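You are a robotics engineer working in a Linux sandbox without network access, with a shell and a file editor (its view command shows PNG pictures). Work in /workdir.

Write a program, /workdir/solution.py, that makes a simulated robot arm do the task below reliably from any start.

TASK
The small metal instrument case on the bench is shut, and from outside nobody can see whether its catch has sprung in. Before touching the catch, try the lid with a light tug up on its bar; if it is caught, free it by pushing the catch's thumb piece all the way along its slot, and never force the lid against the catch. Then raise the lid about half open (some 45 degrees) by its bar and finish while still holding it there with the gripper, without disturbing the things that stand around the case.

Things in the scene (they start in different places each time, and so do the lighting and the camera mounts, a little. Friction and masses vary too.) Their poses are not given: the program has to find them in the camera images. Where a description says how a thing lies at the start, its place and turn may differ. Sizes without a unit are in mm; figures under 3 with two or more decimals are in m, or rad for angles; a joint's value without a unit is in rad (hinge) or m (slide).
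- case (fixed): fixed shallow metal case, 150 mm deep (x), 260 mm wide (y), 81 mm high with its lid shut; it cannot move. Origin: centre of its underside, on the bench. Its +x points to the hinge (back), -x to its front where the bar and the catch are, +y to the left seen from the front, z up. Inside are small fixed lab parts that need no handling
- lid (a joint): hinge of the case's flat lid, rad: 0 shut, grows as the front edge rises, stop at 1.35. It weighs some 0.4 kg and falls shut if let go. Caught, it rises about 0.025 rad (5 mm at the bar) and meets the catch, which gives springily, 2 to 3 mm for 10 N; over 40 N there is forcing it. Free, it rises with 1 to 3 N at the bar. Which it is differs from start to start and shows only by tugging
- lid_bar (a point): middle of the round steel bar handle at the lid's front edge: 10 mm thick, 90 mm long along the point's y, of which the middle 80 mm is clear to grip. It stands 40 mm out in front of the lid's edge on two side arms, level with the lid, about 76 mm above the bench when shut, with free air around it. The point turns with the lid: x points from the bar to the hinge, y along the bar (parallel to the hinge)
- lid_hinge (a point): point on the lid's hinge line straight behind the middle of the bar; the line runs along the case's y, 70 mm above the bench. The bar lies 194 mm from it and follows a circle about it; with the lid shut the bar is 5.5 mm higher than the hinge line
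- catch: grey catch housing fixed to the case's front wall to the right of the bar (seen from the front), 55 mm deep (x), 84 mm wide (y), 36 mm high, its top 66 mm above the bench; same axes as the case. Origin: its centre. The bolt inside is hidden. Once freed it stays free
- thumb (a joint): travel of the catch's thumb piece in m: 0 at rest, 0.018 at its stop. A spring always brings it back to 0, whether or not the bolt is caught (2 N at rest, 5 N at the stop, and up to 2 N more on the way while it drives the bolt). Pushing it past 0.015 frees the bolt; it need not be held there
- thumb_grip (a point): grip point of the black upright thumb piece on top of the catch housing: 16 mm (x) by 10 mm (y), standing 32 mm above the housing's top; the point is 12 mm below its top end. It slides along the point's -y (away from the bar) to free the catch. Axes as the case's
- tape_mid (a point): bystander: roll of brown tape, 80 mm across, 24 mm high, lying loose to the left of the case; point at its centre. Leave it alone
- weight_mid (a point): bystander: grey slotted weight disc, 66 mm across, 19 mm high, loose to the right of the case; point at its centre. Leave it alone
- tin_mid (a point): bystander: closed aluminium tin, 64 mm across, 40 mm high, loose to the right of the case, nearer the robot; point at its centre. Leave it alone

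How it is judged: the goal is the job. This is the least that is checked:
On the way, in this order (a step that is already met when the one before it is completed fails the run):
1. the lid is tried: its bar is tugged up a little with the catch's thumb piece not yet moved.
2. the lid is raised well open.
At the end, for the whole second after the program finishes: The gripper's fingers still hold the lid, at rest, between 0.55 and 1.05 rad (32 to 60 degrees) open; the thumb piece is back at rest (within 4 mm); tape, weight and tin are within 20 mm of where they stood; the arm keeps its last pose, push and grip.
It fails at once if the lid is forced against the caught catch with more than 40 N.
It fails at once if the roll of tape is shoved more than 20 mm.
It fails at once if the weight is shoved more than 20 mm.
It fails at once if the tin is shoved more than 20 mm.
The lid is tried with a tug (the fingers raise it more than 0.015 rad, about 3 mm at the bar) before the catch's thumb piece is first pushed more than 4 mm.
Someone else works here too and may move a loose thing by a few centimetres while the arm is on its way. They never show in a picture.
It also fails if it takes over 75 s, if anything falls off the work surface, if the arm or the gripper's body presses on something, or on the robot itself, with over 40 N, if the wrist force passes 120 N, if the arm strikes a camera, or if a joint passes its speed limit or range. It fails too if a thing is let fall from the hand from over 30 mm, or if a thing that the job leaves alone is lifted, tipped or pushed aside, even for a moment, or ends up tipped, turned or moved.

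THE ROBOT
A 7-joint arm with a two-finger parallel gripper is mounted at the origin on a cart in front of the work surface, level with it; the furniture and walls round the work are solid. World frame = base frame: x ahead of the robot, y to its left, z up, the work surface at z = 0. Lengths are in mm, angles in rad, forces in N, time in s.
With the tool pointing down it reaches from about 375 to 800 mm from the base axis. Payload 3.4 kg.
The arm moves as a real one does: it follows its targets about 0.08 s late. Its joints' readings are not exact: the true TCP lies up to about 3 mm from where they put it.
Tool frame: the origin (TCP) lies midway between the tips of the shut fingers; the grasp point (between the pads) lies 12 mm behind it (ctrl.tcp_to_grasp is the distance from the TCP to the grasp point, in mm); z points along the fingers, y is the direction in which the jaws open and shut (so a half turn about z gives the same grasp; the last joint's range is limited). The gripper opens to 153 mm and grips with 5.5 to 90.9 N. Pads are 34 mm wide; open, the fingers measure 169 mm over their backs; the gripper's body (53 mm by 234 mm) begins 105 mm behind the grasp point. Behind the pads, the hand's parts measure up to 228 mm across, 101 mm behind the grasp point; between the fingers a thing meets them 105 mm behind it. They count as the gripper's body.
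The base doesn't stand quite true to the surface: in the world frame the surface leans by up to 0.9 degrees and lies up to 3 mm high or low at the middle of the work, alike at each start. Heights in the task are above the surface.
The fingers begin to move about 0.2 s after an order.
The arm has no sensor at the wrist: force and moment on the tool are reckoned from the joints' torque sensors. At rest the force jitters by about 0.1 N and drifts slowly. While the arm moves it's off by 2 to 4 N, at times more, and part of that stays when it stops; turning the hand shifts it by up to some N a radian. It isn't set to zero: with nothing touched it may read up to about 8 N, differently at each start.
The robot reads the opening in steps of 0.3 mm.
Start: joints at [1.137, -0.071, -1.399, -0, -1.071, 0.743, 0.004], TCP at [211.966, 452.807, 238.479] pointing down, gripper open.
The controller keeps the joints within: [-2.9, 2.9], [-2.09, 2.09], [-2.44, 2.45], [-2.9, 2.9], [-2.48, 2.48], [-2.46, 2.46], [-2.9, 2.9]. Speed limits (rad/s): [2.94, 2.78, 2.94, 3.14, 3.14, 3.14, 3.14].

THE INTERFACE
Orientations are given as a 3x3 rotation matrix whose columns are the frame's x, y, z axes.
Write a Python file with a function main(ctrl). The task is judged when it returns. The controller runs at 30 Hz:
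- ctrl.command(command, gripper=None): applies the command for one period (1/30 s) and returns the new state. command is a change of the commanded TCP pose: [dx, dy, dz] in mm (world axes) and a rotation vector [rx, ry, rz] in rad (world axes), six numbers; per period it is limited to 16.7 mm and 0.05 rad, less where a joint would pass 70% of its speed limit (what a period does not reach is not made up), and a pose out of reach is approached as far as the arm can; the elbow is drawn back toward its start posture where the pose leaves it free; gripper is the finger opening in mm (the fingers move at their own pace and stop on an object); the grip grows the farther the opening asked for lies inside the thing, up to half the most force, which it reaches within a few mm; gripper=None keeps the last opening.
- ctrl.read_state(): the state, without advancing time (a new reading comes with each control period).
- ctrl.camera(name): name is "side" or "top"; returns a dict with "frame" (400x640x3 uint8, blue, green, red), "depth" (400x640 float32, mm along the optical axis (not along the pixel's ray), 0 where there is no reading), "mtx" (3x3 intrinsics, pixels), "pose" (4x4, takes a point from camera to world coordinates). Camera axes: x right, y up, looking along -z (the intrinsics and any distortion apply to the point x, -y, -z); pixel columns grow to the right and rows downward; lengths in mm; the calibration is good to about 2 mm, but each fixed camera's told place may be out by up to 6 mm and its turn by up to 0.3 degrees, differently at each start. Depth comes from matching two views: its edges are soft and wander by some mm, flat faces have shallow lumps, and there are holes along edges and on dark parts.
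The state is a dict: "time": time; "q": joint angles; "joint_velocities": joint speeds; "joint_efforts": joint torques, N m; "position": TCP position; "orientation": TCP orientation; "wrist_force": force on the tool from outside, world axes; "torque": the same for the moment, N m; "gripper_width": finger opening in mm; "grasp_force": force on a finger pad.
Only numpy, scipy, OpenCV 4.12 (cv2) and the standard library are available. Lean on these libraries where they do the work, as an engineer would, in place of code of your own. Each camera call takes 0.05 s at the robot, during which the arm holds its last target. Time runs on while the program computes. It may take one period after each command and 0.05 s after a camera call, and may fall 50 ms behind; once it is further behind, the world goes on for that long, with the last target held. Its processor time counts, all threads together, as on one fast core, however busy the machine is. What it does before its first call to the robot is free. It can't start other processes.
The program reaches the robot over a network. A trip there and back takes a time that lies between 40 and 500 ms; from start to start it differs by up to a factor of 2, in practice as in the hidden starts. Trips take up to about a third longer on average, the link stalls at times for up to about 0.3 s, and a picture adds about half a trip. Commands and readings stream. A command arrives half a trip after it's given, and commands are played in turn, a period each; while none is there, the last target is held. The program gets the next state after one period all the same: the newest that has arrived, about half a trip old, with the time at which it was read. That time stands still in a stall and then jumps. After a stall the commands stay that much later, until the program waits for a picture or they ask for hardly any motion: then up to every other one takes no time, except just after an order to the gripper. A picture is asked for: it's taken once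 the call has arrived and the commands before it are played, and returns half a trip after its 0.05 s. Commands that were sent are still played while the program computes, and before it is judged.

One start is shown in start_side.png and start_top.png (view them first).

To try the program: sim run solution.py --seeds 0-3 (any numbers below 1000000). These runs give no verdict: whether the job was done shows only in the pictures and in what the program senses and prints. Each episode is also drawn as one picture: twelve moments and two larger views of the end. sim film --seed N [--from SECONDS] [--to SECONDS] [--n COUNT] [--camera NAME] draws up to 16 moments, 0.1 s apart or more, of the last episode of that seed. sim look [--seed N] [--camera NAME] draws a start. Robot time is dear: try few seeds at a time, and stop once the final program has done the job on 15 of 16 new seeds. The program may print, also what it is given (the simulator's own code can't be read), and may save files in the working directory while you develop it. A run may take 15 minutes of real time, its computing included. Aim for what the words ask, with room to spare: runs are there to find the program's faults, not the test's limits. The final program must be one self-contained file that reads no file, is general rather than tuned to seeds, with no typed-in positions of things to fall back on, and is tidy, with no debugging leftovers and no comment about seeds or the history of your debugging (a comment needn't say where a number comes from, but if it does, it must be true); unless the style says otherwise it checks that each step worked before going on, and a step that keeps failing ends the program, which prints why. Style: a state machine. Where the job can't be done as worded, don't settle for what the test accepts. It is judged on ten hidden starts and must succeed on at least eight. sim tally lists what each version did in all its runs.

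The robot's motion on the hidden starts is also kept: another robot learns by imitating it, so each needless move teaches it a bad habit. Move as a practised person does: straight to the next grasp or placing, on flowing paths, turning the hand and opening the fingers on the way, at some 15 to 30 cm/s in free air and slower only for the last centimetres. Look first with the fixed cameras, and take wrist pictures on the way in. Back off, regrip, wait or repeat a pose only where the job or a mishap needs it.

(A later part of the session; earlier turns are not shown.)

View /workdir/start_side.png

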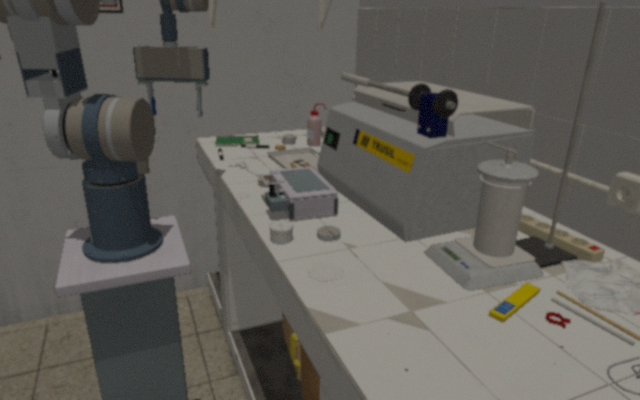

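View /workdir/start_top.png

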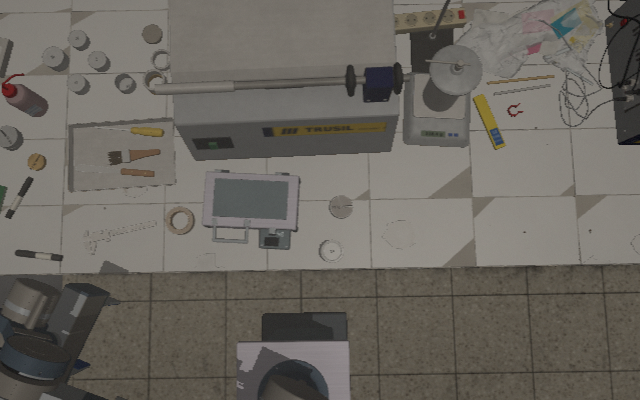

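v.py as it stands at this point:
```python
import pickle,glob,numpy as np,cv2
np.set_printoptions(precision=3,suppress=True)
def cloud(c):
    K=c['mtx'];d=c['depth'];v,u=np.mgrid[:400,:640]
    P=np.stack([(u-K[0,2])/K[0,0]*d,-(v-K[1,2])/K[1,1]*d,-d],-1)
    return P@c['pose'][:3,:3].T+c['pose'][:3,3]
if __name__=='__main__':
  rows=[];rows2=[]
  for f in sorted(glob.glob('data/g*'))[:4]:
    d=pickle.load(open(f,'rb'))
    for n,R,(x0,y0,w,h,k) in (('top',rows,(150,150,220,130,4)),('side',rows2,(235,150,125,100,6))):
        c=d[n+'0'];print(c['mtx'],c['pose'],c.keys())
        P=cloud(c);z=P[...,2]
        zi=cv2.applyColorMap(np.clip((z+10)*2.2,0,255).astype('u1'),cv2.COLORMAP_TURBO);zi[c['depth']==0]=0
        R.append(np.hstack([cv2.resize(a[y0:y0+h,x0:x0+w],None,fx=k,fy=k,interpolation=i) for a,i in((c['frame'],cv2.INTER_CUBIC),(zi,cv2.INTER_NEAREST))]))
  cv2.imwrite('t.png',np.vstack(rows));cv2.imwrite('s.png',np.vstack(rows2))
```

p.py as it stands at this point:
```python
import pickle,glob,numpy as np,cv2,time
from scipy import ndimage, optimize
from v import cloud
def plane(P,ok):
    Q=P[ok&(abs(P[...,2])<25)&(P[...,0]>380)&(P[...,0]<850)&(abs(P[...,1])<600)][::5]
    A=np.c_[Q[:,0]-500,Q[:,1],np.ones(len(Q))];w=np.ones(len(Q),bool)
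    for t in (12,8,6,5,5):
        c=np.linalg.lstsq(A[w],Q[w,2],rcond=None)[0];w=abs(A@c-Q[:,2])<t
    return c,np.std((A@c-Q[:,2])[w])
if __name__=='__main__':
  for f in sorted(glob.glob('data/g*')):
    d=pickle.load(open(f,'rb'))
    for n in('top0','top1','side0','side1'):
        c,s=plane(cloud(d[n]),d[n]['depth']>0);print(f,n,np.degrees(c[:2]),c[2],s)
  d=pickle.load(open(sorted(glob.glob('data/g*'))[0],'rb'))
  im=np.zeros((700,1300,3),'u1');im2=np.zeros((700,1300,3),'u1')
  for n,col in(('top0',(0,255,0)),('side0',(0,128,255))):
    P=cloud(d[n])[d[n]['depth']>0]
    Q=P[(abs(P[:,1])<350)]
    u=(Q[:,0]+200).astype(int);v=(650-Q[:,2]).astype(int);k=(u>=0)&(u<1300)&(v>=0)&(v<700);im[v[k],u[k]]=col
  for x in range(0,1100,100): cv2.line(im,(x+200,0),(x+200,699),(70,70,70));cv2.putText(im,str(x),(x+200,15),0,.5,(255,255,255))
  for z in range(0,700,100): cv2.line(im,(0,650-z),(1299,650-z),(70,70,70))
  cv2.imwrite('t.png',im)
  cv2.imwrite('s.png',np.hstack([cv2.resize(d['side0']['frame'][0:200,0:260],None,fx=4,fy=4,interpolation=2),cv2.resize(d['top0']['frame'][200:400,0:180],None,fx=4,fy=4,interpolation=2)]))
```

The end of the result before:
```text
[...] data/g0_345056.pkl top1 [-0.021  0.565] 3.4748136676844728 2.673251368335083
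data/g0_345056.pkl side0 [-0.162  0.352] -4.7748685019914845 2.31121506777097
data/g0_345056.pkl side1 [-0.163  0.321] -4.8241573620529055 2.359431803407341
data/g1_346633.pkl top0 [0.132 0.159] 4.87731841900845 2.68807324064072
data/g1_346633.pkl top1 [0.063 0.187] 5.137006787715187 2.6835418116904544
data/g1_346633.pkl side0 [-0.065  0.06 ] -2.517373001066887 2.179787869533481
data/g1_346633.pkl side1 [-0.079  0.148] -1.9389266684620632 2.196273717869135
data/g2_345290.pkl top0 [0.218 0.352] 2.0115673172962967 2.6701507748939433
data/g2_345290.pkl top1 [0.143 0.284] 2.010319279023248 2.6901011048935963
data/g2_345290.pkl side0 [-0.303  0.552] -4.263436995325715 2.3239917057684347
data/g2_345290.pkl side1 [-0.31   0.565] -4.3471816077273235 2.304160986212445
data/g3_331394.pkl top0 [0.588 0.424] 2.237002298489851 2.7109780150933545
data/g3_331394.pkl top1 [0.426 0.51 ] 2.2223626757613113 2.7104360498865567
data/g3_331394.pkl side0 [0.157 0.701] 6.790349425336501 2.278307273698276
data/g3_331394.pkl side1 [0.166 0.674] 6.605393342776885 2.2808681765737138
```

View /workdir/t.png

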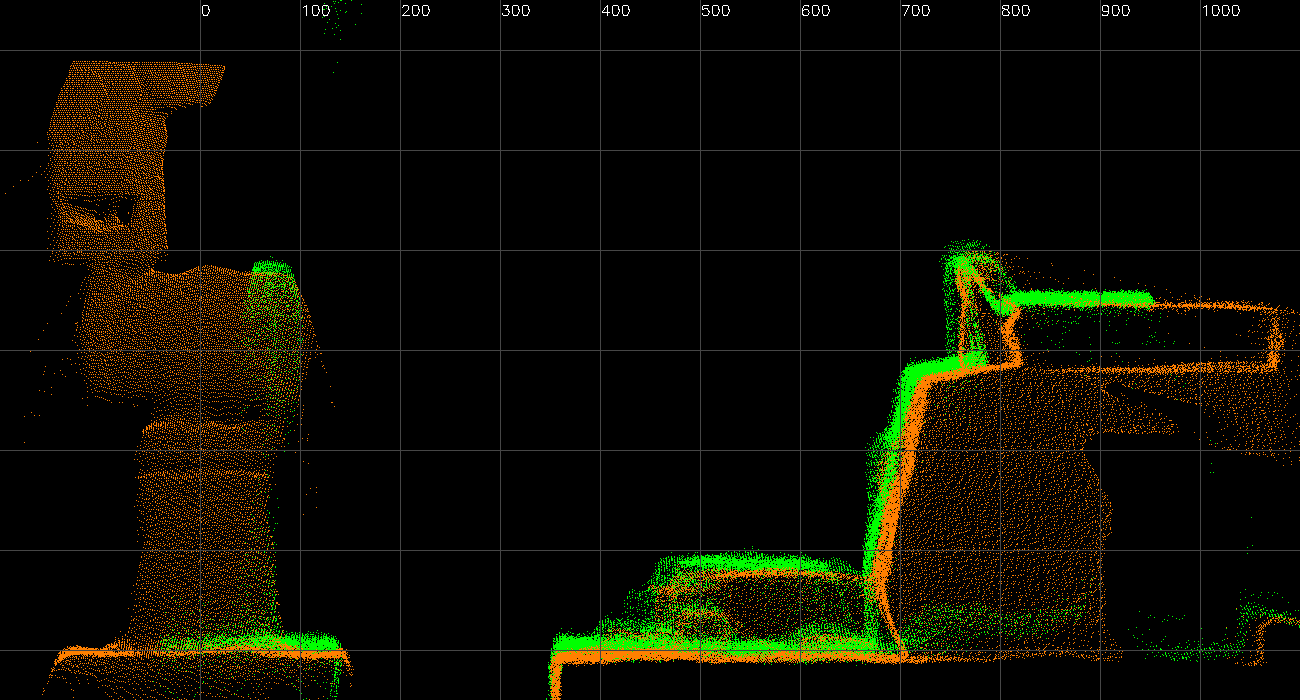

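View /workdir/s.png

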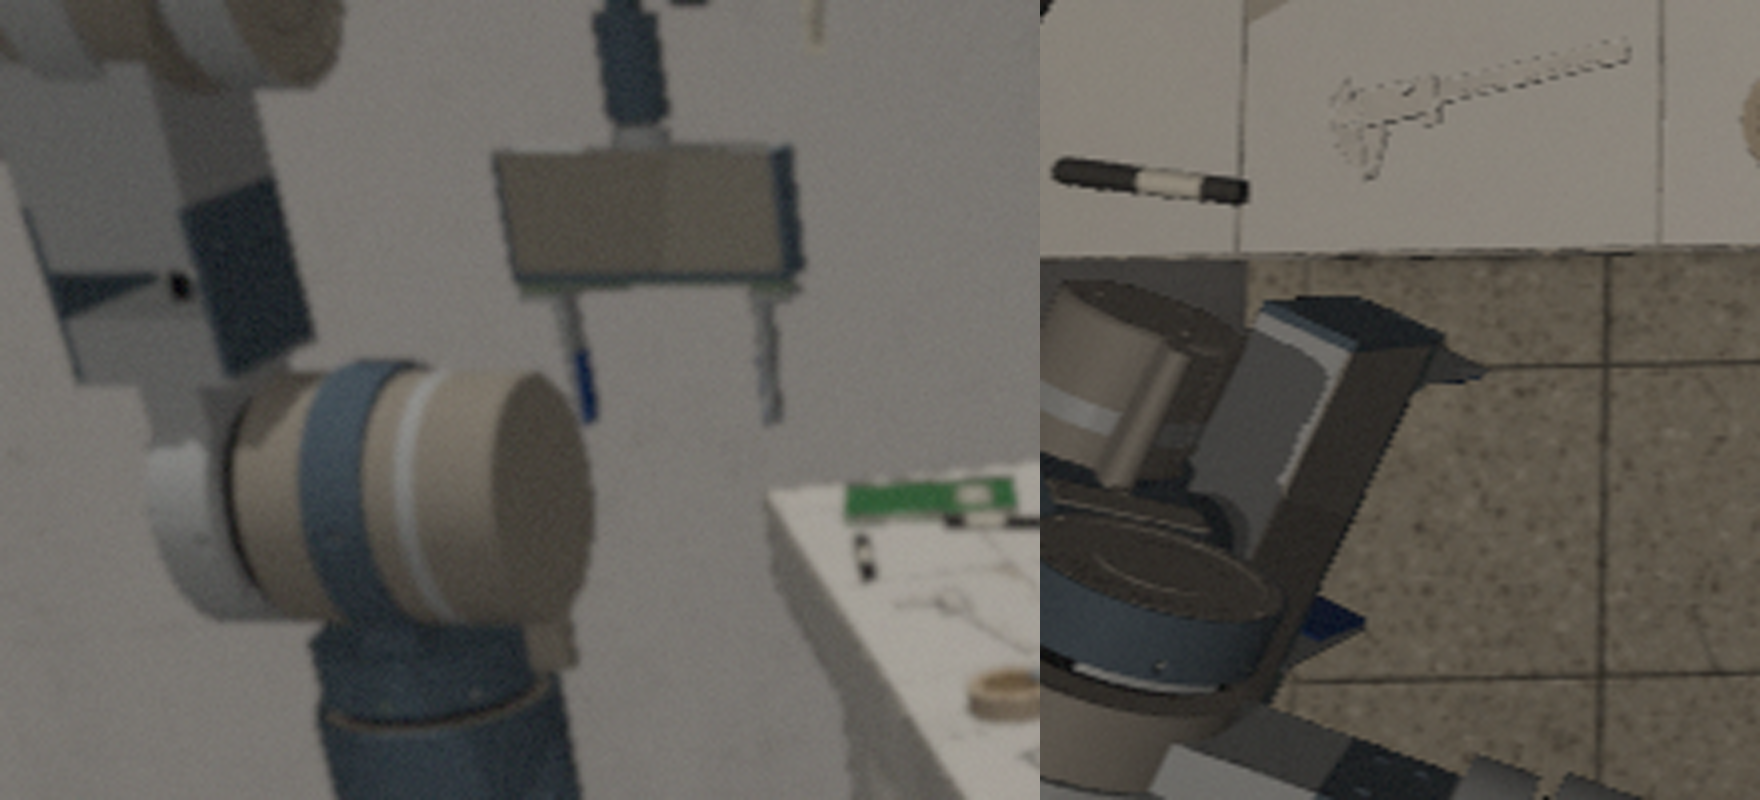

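```bash
cd /workdir; cat > q.py <<'E'
import pickle,glob,numpy as np,cv2,time
from scipy import ndimage, optimize
from v import cloud
from p import plane
np.set_printoptions(precision=2,suppress=True)
def proj(c,P):
    Q=(P-c['pose'][:3,3])@c['pose'][:3,:3];K=c['mtx']
    return np.stack([K[0,2]+K[0,0]*Q[...,0]/-Q[...,2],K[1,2]+K[1,1]*Q[...,1]/Q[...,2]],-1)
def Rz(a): return np.array([[np.cos(a),-np.sin(a),0],[np.sin(a),np.cos(a),0],[0,0,1]])
def coarse(c):
    P=cloud(c);ok=c['depth']>0;pl,_=plane(P,ok)
    h=P[...,2]-(pl[0]*(P[...,0]-500)+pl[1]*P[...,1]+pl[2])
    m=(ok&(abs(h-81)<10)).astype('u1')
    m=cv2.morphologyEx(m,cv2.MORPH_CLOSE,np.ones((3,3)));m=cv2.morphologyEx(m,cv2.MORPH_OPEN,np.ones((15,15)))
    n,l,st,_=cv2.connectedComponentsWithStats(m)
    k=1+np.argmax(st[1:,4]);Q=P[(l==k)&ok]
    C=np.cov(Q[:,:2].T);e=np.linalg.eigh(C)[1][:,0];e*=np.sign(e[0])
    return np.r_[Q[:,:2].mean(0),np.arctan2(e[1],e[0])],pl
def rect(c,p,z0,z,k=3):
    X,Y=np.meshgrid(np.arange(100,-150,-1/k),np.arange(160,-160,-1/k),indexing='ij')
    W=np.stack([X,Y,0*X+z+z0],-1)@Rz(p[2]).T+[p[0],p[1],0]
    uv=proj(c,W).astype('f4');return cv2.remap(c['frame'],uv[...,0],uv[...,1],cv2.INTER_CUBIC)
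def edges(hx,hy):
    a=np.linspace(-.85,.85,30);o=np.ones(30)
    return np.r_[np.c_[hx*o,hy*a],np.c_[-hx*o,hy*a],np.c_[hx*a,hy*o],np.c_[hx*a,-hy*o]],np.repeat([[1,0],[-1,0],[0,1],[0,-1]],30,0)
def fit(c,p,z,hx=53,hy=105):
    g=c['frame'].astype('f4').mean(2);p=p.copy()
    for r in(12,7,6):
        E,N=edges(hx,hy);s=np.arange(-r,r+.1,.5)
        L=E[:,None]+N[:,None]*s[:,None];W=np.concatenate([L,z+0*L[...,:1]],-1)@Rz(p[2]).T+[p[0],p[1],0]
        uv=proj(c,W);I=ndimage.map_coordinates(g,[uv[...,1],uv[...,0]],order=1)
        G=ndimage.gaussian_filter1d(I,4,axis=1,order=1,mode='nearest');d=s[G.argmax(1)]
        A=np.c_[N,E[:,0]*N[:,1]-E[:,1]*N[:,0],abs(N)]
        x=optimize.least_squares(lambda x:A@x-d,np.zeros(5),loss='soft_l1').x
        p[:2]+=Rz(p[2])[:2,:2]@x[:2];p[2]+=x[2];hx+=x[3];hy+=x[4]
    return p,hx,hy,np.std(A@x-d)
if __name__=='__main__':
  ims=[]
  for f in sorted(glob.glob('data/g*')):
    d=pickle.load(open(f,'rb'));c=d['top0'];p,pl=coarse(c);z0=pl[0]*(p[0]-500)+pl[1]*p[1]+pl[2]
    print(f,p,z0);p,hx,hy,s=fit(c,p,81+z0);print(' top ',p[:2],np.degrees(p[2]),hx,hy,s)
    ims.append(rect(c,p,z0,81))
    c=d['side0'];pl,_=plane(cloud(c),c['depth']>0);z0=pl[0]*(p[0]-500)+pl[1]*p[1]+pl[2]
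    q,hx,hy,s=fit(c,p,81+z0);print(' side',q[:2],np.degrees(q[2]),hx,hy,s,z0)
  m=np.mean(ims,0);m=np.clip(m*1.5,0,255).astype('u1')
  for y in range(-140,160,20): cv2.putText(m,str(y),(int((160-y)*3)-12,740),0,.4,(0,0,255));cv2.line(m,((160-y)*3,700),((160-y)*3,725),(0,0,255))
  for x in range(-140,100,20): cv2.putText(m,str(x),(0,(100-x)*3),0,.4,(0,0,255));cv2.line(m,(30,(100-x)*3),(60,(100-x)*3),(0,0,255))
  cv2.imwrite('t.png',m)
E
python3 q.py
```

View /workdir/t.png

```text
data/g0_345056.pkl [555.82  89.73   0.26] 4.222684619571577
 top  [562.18  92.91] 14.338496446844024 53.46256297813206 103.1971256856407 0.6080847881385737
 side [572.76  87.62] 14.137318337633756 53.40199032140689 105.25746295324016 1.509177138113323 -4.378672986278222
data/g1_346633.pkl [547.62 126.17   0.16] 5.33593263010262
 top  [554.79 127.98] 10.018911798831754 53.65458452040523 103.3324680582096 0.6968117503958472
 side [556.39 127.88] 10.12264188160309 52.74647319235674 104.0804828878749 1.5533441310721572 -2.444579334310857
data/g2_345290.pkl [ 567.15 -120.31   -0.31] 1.5279594439192046
 top  [ 573.43 -120.72] -15.800444576669419 53.542448890737965 103.42337786588062 0.43182595919525263
 side [ 571.81 -112.27] -15.810191483788401 53.01745399639793 106.65670053874719 0.9754133570738188 -5.815947407354679
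data/g3_331394.pkl [ 558.4  -113.33   -0.28] 1.9962652407442423
 top  [ 565.97 -110.29] -13.149965843398835 53.95512486437899 103.68699187628275 0.6107732262417488
 side [ 560.52 -109.68] -13.240881764108575 52.97080770182916 106.96815126005343 0.9232051618572912 5.6224125406182015
```

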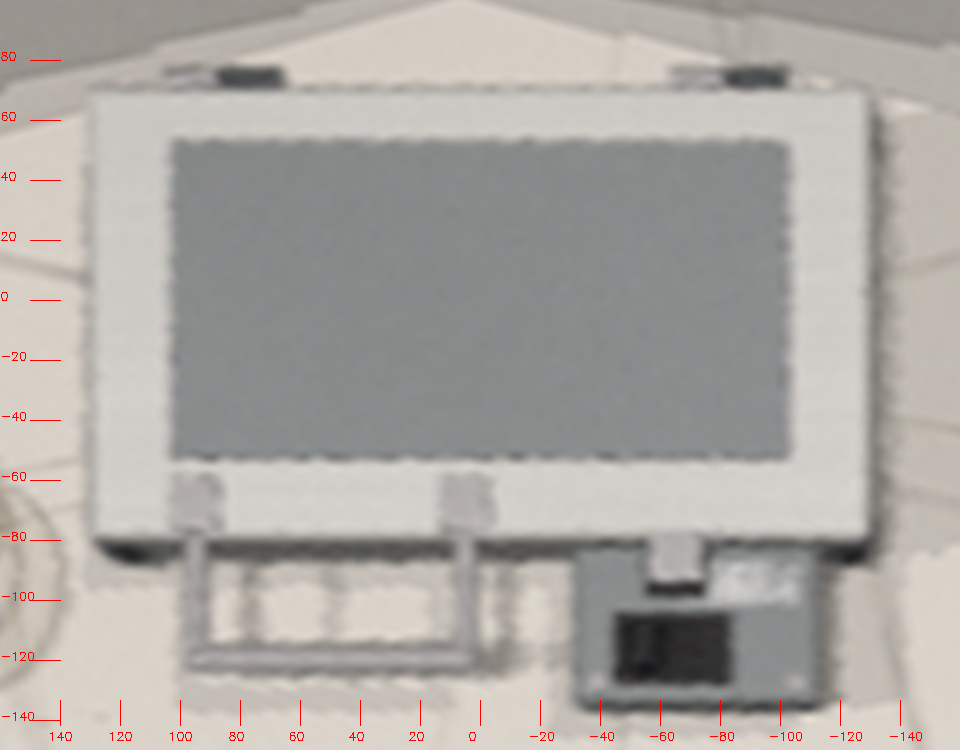

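```bash
cd /workdir; cat > solution.py <<'E'
"""Try the lid of the instrument case, free its catch if need be, and hold the lid half open.

The hand points down throughout, its jaws across the bar. The round bar turns between the
pads as the lid rises, which keeps the hand clear of whatever stands behind the case.

    LOOK -> REACH -> GRIP -> TUG -> RAISE -> HOLD
                      ^       | caught
                      |       v
                    RETURN <- PUSH <- LET_GO

Lengths are in mm, angles in rad, forces in N, times in s.
"""
import cv2
import numpy as np
from scipy import ndimage, optimize
from scipy.interpolate import BPoly
from scipy.spatial.transform import Rotation

DT = 1 / 30
X, Y, Z = np.eye(3)

# The case's build, in its own frame.
CASE_HALF = np.array([75.0, 130.0])
CASE_HEIGHT = 81.0
PANEL_CENTRE = np.array([4.0, 0.0])      # dark panel on the lid
PANEL_HALF = np.array([53.5, 103.5])
BAR = np.array([-115.0, 50.0, 75.5])
BAR_THICKNESS = 10.0
LID_RADIUS = 194.0
BAR_ELEVATION = np.arcsin(5.5 / LID_RADIUS)
THUMB_FACE = np.array([-112.0, -50.0, 98.0])   # top edge of the face that is pushed
THUMB_TRAVEL = 18.0

# The hand.
PAD_HALF_WIDTH = 17.0
BAR_DEPTH = 18.0          # fingertips this far below the bar's axis
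THUMB_DEPTH = 14.0        # fingertips this far below the thumb piece's top
OPEN_WIDTH = 36.0         # puts the rear finger midway between bar and lid
GRIP_WIDTH = 8.0

# Motion and force.
FREE_SPEED = 280.0
NEAR_SPEED = 150.0
BUMP_FORCE = 15.0
CAUGHT_FORCE = 9.0
TUG_HEIGHT = 13.0
STOP_FORCE = 14.0
LID_GOAL = np.radians(45)
MAX_TRIES = 3


class Failure(Exception):
    """The job cannot go on; the message says why."""


def turn_z(angle):
    return Rotation.from_rotvec(angle * Z).as_matrix()


# ---------------------------------------------------------------------------- vision

class View:
    """One camera picture as world points, with the bench plane as this camera sees it."""

    def __init__(self, picture):
        self.grey = picture["frame"].mean(axis=2, dtype=np.float32)
        self.mtx, self.pose = np.asarray(picture["mtx"]), np.asarray(picture["pose"])
        depth = picture["depth"][::2, ::2]
        rows, cols = np.nonzero(depth > 0)
        rays = np.c_[(2 * cols - self.mtx[0, 2]) / self.mtx[0, 0],
                     (self.mtx[1, 2] - 2 * rows) / self.mtx[1, 1], -np.ones(len(rows))]
        points = rays * depth[rows, cols, None] @ self.pose[:3, :3].T + self.pose[:3, 3]
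        in_reach = (points[:, 0] > 250) & (np.hypot(points[:, 0], points[:, 1]) < 950)
        self.points = points[in_reach]
        self.plane = self._fit_bench()

    def _fit_bench(self):
        low = self.points[np.abs(self.points[:, 2]) < 25]
        if len(low) < 500:
            raise Failure("the bench is not in view")
        design = np.c_[low[:, :2], np.ones(len(low))]
        inliers = np.ones(len(low), bool)
        for band in (12, 8, 6, 5, 5):
            plane = np.linalg.lstsq(design[inliers], low[inliers, 2], rcond=None)[0]
            inliers = np.abs(design @ plane - low[:, 2]) < band
        return plane

    def bench_z(self, xy):
        return xy @ self.plane[:2] + self.plane[2]

    def brightness(self, xy, height):
        """Grey level at places that lie a given height above the bench."""
        world = np.concatenate([xy, self.bench_z(xy)[..., None] + height], axis=-1)
        local = (world - self.pose[:3, 3]) @ self.pose[:3, :3]
        cols = self.mtx[0, 2] - self.mtx[0, 0] * local[..., 0] / local[..., 2]
        rows = self.mtx[1, 2] + self.mtx[1, 1] * local[..., 1] / local[..., 2]
        return ndimage.map_coordinates(self.grey, [rows, cols], order=1, mode="nearest")


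def find_lid(view):
    """Rough (centre, yaw) of the case: the lid-sized plateau at the lid's height."""
    cell, half = 8.0, 24
    xy = view.points[:, :2]
    height = view.points[:, 2] - view.bench_z(xy)
    corner = xy.min(axis=0) - half * cell
    index = np.rint((xy - corner) / cell).astype(int)
    shape = index.max(axis=0) + half + 1
    count, hits = np.zeros((2, *shape), np.float32)
    np.add.at(count, tuple(index.T), 1)
    np.add.at(hits, tuple(index.T), np.abs(height - CASE_HEIGHT) < 11)
    plateau = hits / np.maximum(count, 1)

    offsets = np.moveaxis(np.mgrid[-half:half + 1, -half:half + 1], 0, -1) * cell
    best = (0.0, None, None)
    for yaw in np.radians(np.arange(-60, 61, 3)):
        outside = (np.abs(offsets @ turn_z(yaw)[:2, :2]) - CASE_HALF).max(axis=-1)
        inside = np.clip(0.5 - outside / cell, 0, 1)
        rim = (1 - inside) * (outside < 25)
        template = ((inside - rim) / inside.sum()).astype(np.float32)
        _, score, _, (col, row) = cv2.minMaxLoc(cv2.matchTemplate(plateau, template, cv2.TM_CCORR))
        if score > best[0]:
            best = (score, corner + (np.array([row, col]) + half) * cell, yaw)
    if best[0] < 0.5:
        raise Failure("no case found on the bench")
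    return best[1:]


def fit_panel(view, centre, yaw):
    """Refine (centre, yaw) on the edges of the lid's panel; None if they do not fit."""
    along = np.linspace(-0.85, 0.85, 30)[:, None]
    sides = np.array([[1, 0], [-1, 0], [0, 1], [0, -1]])
    edge = np.vstack([(side + along * side[::-1]) * PANEL_HALF for side in sides]) + PANEL_CENTRE
    normal = np.repeat(sides, len(along), axis=0)
    design = np.c_[normal, edge[:, 0] * normal[:, 1] - edge[:, 1] * normal[:, 0], np.abs(normal)]
    for reach in (16, 10, 7):
        axes = turn_z(yaw)[:2, :2]
        steps = np.arange(-reach, reach + 0.1, 0.5)
        probes = (edge[:, None] + normal[:, None] * steps[:, None]) @ axes.T + centre
        slope = ndimage.gaussian_filter1d(view.brightness(probes, CASE_HEIGHT), 4, axis=1,
                                          order=1, mode="nearest")
        shift = steps[slope.argmax(axis=1)]
        fit = optimize.least_squares(lambda p: design @ p - shift, np.zeros(5),
                                     jac=lambda p: design, loss="soft_l1", x_scale="jac")
        centre, yaw = centre + axes @ fit.x[:2], yaw + fit.x[2]
    if np.mean(np.abs(fit.fun) < 3) < 0.75 or np.abs(fit.x[3:]).max() > 5:
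        return None
    return centre, yaw


def locate_case(top, side):
    """Origin and axes of the case. The cameras err independently, so their fits are averaged."""
    from_top = fit_panel(top, *find_lid(top))
    if from_top is None:
        raise Failure("the lid's outline could not be fitted")
    from_side = fit_panel(side, *from_top) or from_top
    centre = 0.55 * from_top[0] + 0.45 * from_side[0]
    yaw = 0.55 * from_top[1] + 0.45 * from_side[1]
    # The bench is known to lie near z = 0, which takes the rest of the weight.
    bench = 0.4 * top.bench_z(centre) + 0.2 * side.bench_z(centre)
    return np.append(centre, bench), turn_z(yaw)


# ---------------------------------------------------------------------------- motion

def bezier(*points):
    """Bezier curve with the given control points, as a dense polyline."""
    return BPoly(np.array(points)[:, None], [0, 1])(np.linspace(0, 1, 120))


def schedule(path, speed, start_speed=0.0, end_speed=0.0, accel=600.0):
    """Points one period apart along a polyline; speed is a limit, overall or per vertex."""
    step = np.maximum(np.linalg.norm(np.diff(path, axis=0), axis=1), 1e-6)
    v = np.broadcast_to(speed, len(path)).astype(float)
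    v[0], v[-1] = start_speed, end_speed
    for i in range(len(step)):
        v[i + 1] = min(v[i + 1], np.sqrt(v[i] ** 2 + 2 * accel * step[i]))
    for i in reversed(range(len(step))):
        v[i] = min(v[i], np.sqrt(v[i + 1] ** 2 + 2 * accel * step[i]))
    times = np.r_[0, np.cumsum(2 * step / (v[:-1] + v[1:]))]
    ticks = np.linspace(0, times[-1], int(np.ceil(times[-1] / DT)) + 1)[1:]
    return np.column_stack([np.interp(ticks, times, axis) for axis in path.T])


class Arm:
    """The controller, with the commanded pose kept in absolute terms."""

    def __init__(self, ctrl):
        self.ctrl = ctrl
        self.state = ctrl.read_state()
        self.target = self.position.copy()
        self.attitude = Rotation.from_matrix(self.state["orientation"])

    @property
    def position(self):
        return np.asarray(self.state["position"], float)

    @property
    def force(self):
        return np.asarray(self.state["wrist_force"], float)

    @property
    def width(self):
        return self.state["gripper_width"]

    def step(self, target=None, attitude=None, gripper=None):
        target = self.target if target is None else np.array(target)
        attitude = self.attitude if attitude is None else attitude
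        turn = (attitude * self.attitude.inv()).as_rotvec()
        self.state = self.ctrl.command(np.r_[target - self.target, turn], gripper=gripper)
        self.target, self.attitude = target, attitude

    def wait_for(self, condition, timeout):
        """Hold still until the condition is met; False if the time runs out first."""
        for _ in range(round(timeout / DT)):
            if condition():
                return True
            self.step()
        return condition()

    def creep(self, goal, speed, lead):
        """One period towards the goal, never more than `lead` ahead of the last reading.

        This bounds how far the arm runs on after a contact, however late the link is.
        """
        gap = goal - self.target
        distance = np.linalg.norm(gap)
        direction = gap / max(distance, 1e-9)
        room = lead - (self.target - self.position) @ direction
        self.step(self.target + direction * np.clip(room, 0, min(speed * DT, distance)))


# ---------------------------------------------------------------------------- the job

class Job:
    """The state machine: each state is a method that returns the next state."""

    def __init__(self, ctrl):
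        self.ctrl = ctrl
        self.arm = Arm(ctrl)
        self.origin = self.axes = None     # pose of the case
        self.unloaded = self.arm.force     # force reading with nothing touched
        self.tries = {}

    def run(self):
        state = self.look
        while state is not None:
            print(f"{self.arm.state['time']:5.2f} s  {state.__name__}")
            state = state()

    def count_try(self, trouble):
        self.tries[trouble] = self.tries.get(trouble, 0) + 1
        if self.tries[trouble] >= MAX_TRIES:
            raise Failure(f"{trouble} ({MAX_TRIES} tries)")
        return self.tries[trouble]

    def world(self, point):
        return self.origin + self.axes @ point

    def load(self):
        """Outside force on the hand, in the case's axes."""
        return (self.arm.force - self.unloaded) @ self.axes

    def grasp_at(self, lid_angle=0.0):
        """Where the TCP is when it holds the bar with the lid open by the given angle."""
        a = BAR_ELEVATION + lid_angle
        swing = LID_RADIUS * np.array([np.cos(BAR_ELEVATION) - np.cos(a), 0,
                                       np.sin(a) - np.sin(BAR_ELEVATION)])
        return self.world(BAR + swing - BAR_DEPTH * Z)

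    def holds_bar(self):
        return abs(self.arm.width - BAR_THICKNESS) < 2.5 and self.arm.state["grasp_force"] > 3

    def look(self):
        pictures = [self.ctrl.camera(name) for name in ("top", "side")]
        try:
            self.origin, self.axes = locate_case(*map(View, pictures))
        except Failure as trouble:
            self.count_try(str(trouble))
            return self.look
        return self.reach

    def reach(self):
        """Swing round to the bar, turning the hand and narrowing the jaws on the way."""
        arm = self.arm
        start, grasp = arm.target, self.grasp_at()
        above = grasp + 45 * Z
        bulge = (start + above) / 2
        bulge[:2] *= 1.1 * np.hypot(*start[:2]) / np.hypot(*bulge[:2])
        bulge[2] = start[2]
        path = np.vstack([bezier(start, bulge, above + 80 * Z, above),
                          np.linspace(above, grasp, 30)[1:]])
        points = schedule(path, np.interp(path[:, 2] - grasp[2], [35, 100], [60, FREE_SPEED]))

        jaws = self.axes[:, 0] * np.sign(self.axes[:, 0] @ arm.attitude.apply(Y))
        aligned = Rotation.from_matrix(np.column_stack([np.cross(jaws, -Z), jaws, -Z]))
        first = arm.attitude
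        turn = (aligned * first.inv()).as_rotvec()
        turn_periods = np.argmax(points[:, 2] < grasp[2] + 70)
        for i, point in enumerate(points):
            share = (1 - np.cos(np.pi * min((i + 1) / turn_periods, 1))) / 2
            arm.step(point, Rotation.from_rotvec(share * turn) * first, OPEN_WIDTH)
        arm.wait_for(lambda: np.linalg.norm(arm.position - grasp) < 2, 1.5)
        return self.grip

    def grip(self):
        arm = self.arm
        self.unloaded = arm.force
        opening, centred = OPEN_WIDTH, False
        goal = arm.target
        for _ in range(90):
            opening = max(opening - 45 * DT, GRIP_WIDTH)
            push = self.load()[0]
            if not centred and abs(push) > 5:
                shift = np.sign(push) * max(arm.width - BAR_THICKNESS, 0) / 2 * self.axes[:, 0]
                self.origin = self.origin + shift
                goal, centred = goal + shift, True
            arm.step(arm.target + np.clip(goal - arm.target, -2, 2), gripper=opening)
            if self.holds_bar():
                break
        for _ in range(10):
            arm.step()
        return self.tug

    def tug(self):
        arm = self.arm
        goal = self.grasp_at(TUG_HEIGHT / LID_RADIUS)
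        for _ in range(120):
            arm.creep(goal, 15, 3)
            if self.load()[2] < -CAUGHT_FORCE:
                return self.let_go
            if arm.position[2] > goal[2] - 1.5:
                return self.raise_lid
        raise Failure("tug")

    def let_go(self):
        arm = self.arm
        for point in schedule(np.linspace(arm.target, self.grasp_at(), 20), 40):
            arm.step(point)
        arm.step(gripper=24)
        arm.wait_for(lambda: arm.width > 16, 1.5)
        return self.push

    def push(self):
        arm = self.arm
        touch = self.world(THUMB_FACE + PAD_HALF_WIDTH * Y - THUMB_DEPTH * Z)
        side = self.axes[:, 1]
        ready = touch + 10 * side
        start = arm.target
        path = np.vstack([np.linspace(start, start + 15 * Z, 10)[:-1],
                          bezier(start + 15 * Z, start + 60 * Z, ready + 25 * side + 20 * Z,
                                 ready + 15 * side, ready)])
        for point in schedule(path, NEAR_SPEED, end_speed=25):
            arm.step(point, gripper=0 if point[2] > start[2] + 22 else None)
        goal = touch - (THUMB_TRAVEL + 14) * side
        for _ in range(150):
            arm.creep(goal, 25, 5)
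            if self.load()[1] > STOP_FORCE:
                break
        return self.come_back

    def come_back(self):
        arm = self.arm
        start, grasp, side = arm.target, self.grasp_at(), self.axes[:, 1]
        path = np.vstack([np.linspace(start, start + 15 * side, 10)[:-1],
                          bezier(start + 15 * side, start + 45 * side, grasp - 40 * side + 55 * Z,
                                 grasp + 60 * Z, grasp + 25 * Z),
                          np.linspace(grasp + 25 * Z, grasp, 20)[1:]])
        for point in schedule(path, np.interp(np.linalg.norm(path - grasp, axis=1), [25, 60], [70, NEAR_SPEED])):
            arm.step(point, gripper=OPEN_WIDTH if (point - start) @ side > 10 else None)
        arm.wait_for(lambda: np.linalg.norm(arm.position - grasp) < 2, 1.5)
        self.count_try("the catch does not come free")
        return self.grip

    def raise_lid(self):
        arm = self.arm
        path = np.array([self.grasp_at(a) for a in np.linspace(TUG_HEIGHT / LID_RADIUS, LID_GOAL, 80)])
        for point in schedule(path, NEAR_SPEED, start_speed=15, accel=300):
            arm.step(point)
        return self.hold

    def hold(self):
        for _ in range(20):
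            self.arm.step()
        return None


def main(ctrl):
    try:
        Job(ctrl).run()
    except Failure as trouble:
        print(f"Stopped: {trouble}.")
E
cat > wrap.txt <<'E'


_main = main
def main(ctrl):
    import pickle, sys, os
    log=[];pics=[]
    class C:
        tcp_to_grasp=ctrl.tcp_to_grasp
        def read_state(s): return ctrl.read_state()
        def camera(s,n):
            p=ctrl.camera(n);pics.append(p);return p
        def command(s,c,gripper=None):
            st=ctrl.command(c,gripper=gripper)
            f=sys._getframe()
            while f.f_back.f_code.co_name!='run': f=f.f_back
            log.append((f.f_code.co_name,np.array(c),gripper,st));return st
    j=Job(C());p0=j.arm.target.copy()
    try: j.run()
    except Failure as t: print('Stopped',t)
    key=int(abs(pics[0]['pose'][0,3])*1000);print('key',key)
    pickle.dump(dict(log=log,pics=pics,origin=j.origin,axes=j.axes,p0=p0),open('/workdir/data/r%d.pkl'%key,'wb'))
E
cat > show.py <<'E'
import pickle,sys,numpy as np
d=pickle.load(open('data/r%s.pkl'%sys.argv[1],'rb'));k=int(sys.argv[2]) if len(sys.argv)>2 else 2
t=d['p0'].copy();o,A=d['origin'],d['axes'];f0=d['log'][0][3]['wrist_force'];g=0
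F=lambda v:' '.join('%6.1f'%x for x in v)
for i,(n,c,gr,s) in enumerate(d['log']):
    t=t+c[:3];g=g if gr is None else gr
    if len(sys.argv)>3 and n not in sys.argv[3:]: continue
    if i%k==0: print('%-9s %5.2f cmd %s | pos %s | F %s | g %4.1f w %4.1f f %4.1f'%(n,s['time'],F((t-o)@A),F((s['position']-o)@A),F((s['wrist_force']-f0)@A),g,s['gripper_width'],s['grasp_force']))
print(np.round([l[3]['q'] for l in d['log'][::25]],2))
E
cat > tv.py <<'E'
import pickle,glob,time,numpy as np,solution as S
np.set_printoptions(precision=1,suppress=True)
for f in sorted(glob.glob('data/*.pkl')):
    d=pickle.load(open(f,'rb'));a,b=d['pics'][:2] if 'pics' in d else (d['top0'],d['side0'])
    t=time.process_time();T,V=S.View(a),S.View(b);c=S.find_lid(T);p=S.fit_panel(T,*c);q=S.fit_panel(V,*p);t=time.process_time()-t
    print(f,c[0]-p[0],'%.1f'%np.degrees(c[1]-p[1]),p[0],'%.1f'%np.degrees(p[1]),q and (q[0]-p[0],'%.2f'%np.degrees(q[1]-p[1])),'z %.1f %.1f'%(T.bench_z(p[0]),V.bench_z(p[0])),'t %.2f'%t, 'touch',(d['origin'][:2]-p[0])@d['axes'][:2,0] if 'origin' in d else '')
E
python3 tv.py && cat solution.py wrap.txt > dev.py && sim run dev.py --seeds 0-1
```

```text
data/g0_345056.pkl [ 3.7 -4.5] 0.6 [558.3  92. ] 14.4 (array([12. , -1.7]), '0.11') z 3.9 -5.8 t 0.11 touch 
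data/g1_346633.pkl [-4.9  0.9] -4.0 [550.9 127.5] 10.0 (array([ 1.6, -0. ]), '0.25') z 4.8 -2.6 t 0.10 touch 
data/g2_345290.pkl [ 0.5 -2. ] -2.2 [ 569.6 -119.7] -15.8 (array([-1.4,  8.7]), '0.15') z 1.4 -6.1 t 0.09 touch 
data/g3_331394.pkl [ 0.  -3.3] -1.9 [ 562.  -109.5] -13.1 (array([-5. ,  1.3]), '0.04') z 2.2 5.2 t 0.10 touch 
seed 0: ran (9.51 s)
  peaks (forces smoothed over 0.04 s; joint_speed as a share of its limit): {'wrist_N': 25.62, 'joint_speed': 0.22}
  printed:
     0.00 s  look
     0.00 s  reach
     3.75 s  grip
     5.02 s  tug
     6.05 s  raise_lid
     7.45 s  hold
    key 345290
seed 1: ran (24.05 s)
  peaks (forces smoothed over 0.04 s; joint_speed as a share of its limit): {'wrist_N': 18.5, 'joint_speed': 0.36}
  printed:
     0.00 s  look
     0.00 s  reach
     3.20 s  grip
     4.43 s  tug
     5.10 s  let_go
     5.80 s  push
     8.10 s  come_back
     9.67 s  grip
    10.90 s  tug
    11.57 s  let_go
    12.27 s  push
    14.53 s  come_back
    16.13 s  grip
    17.37 s  tug
    18.07 s  let_go
    18.77 s  push
    21.10 s  come_back
    Stopped the catch does not come free (3 tries)
    key 345056
seed 0 drawn, picture: /workdir/pics/film_6_0.png
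seed 1 drawn, picture: /workdir/pics/film_6_1.png
2 run
```

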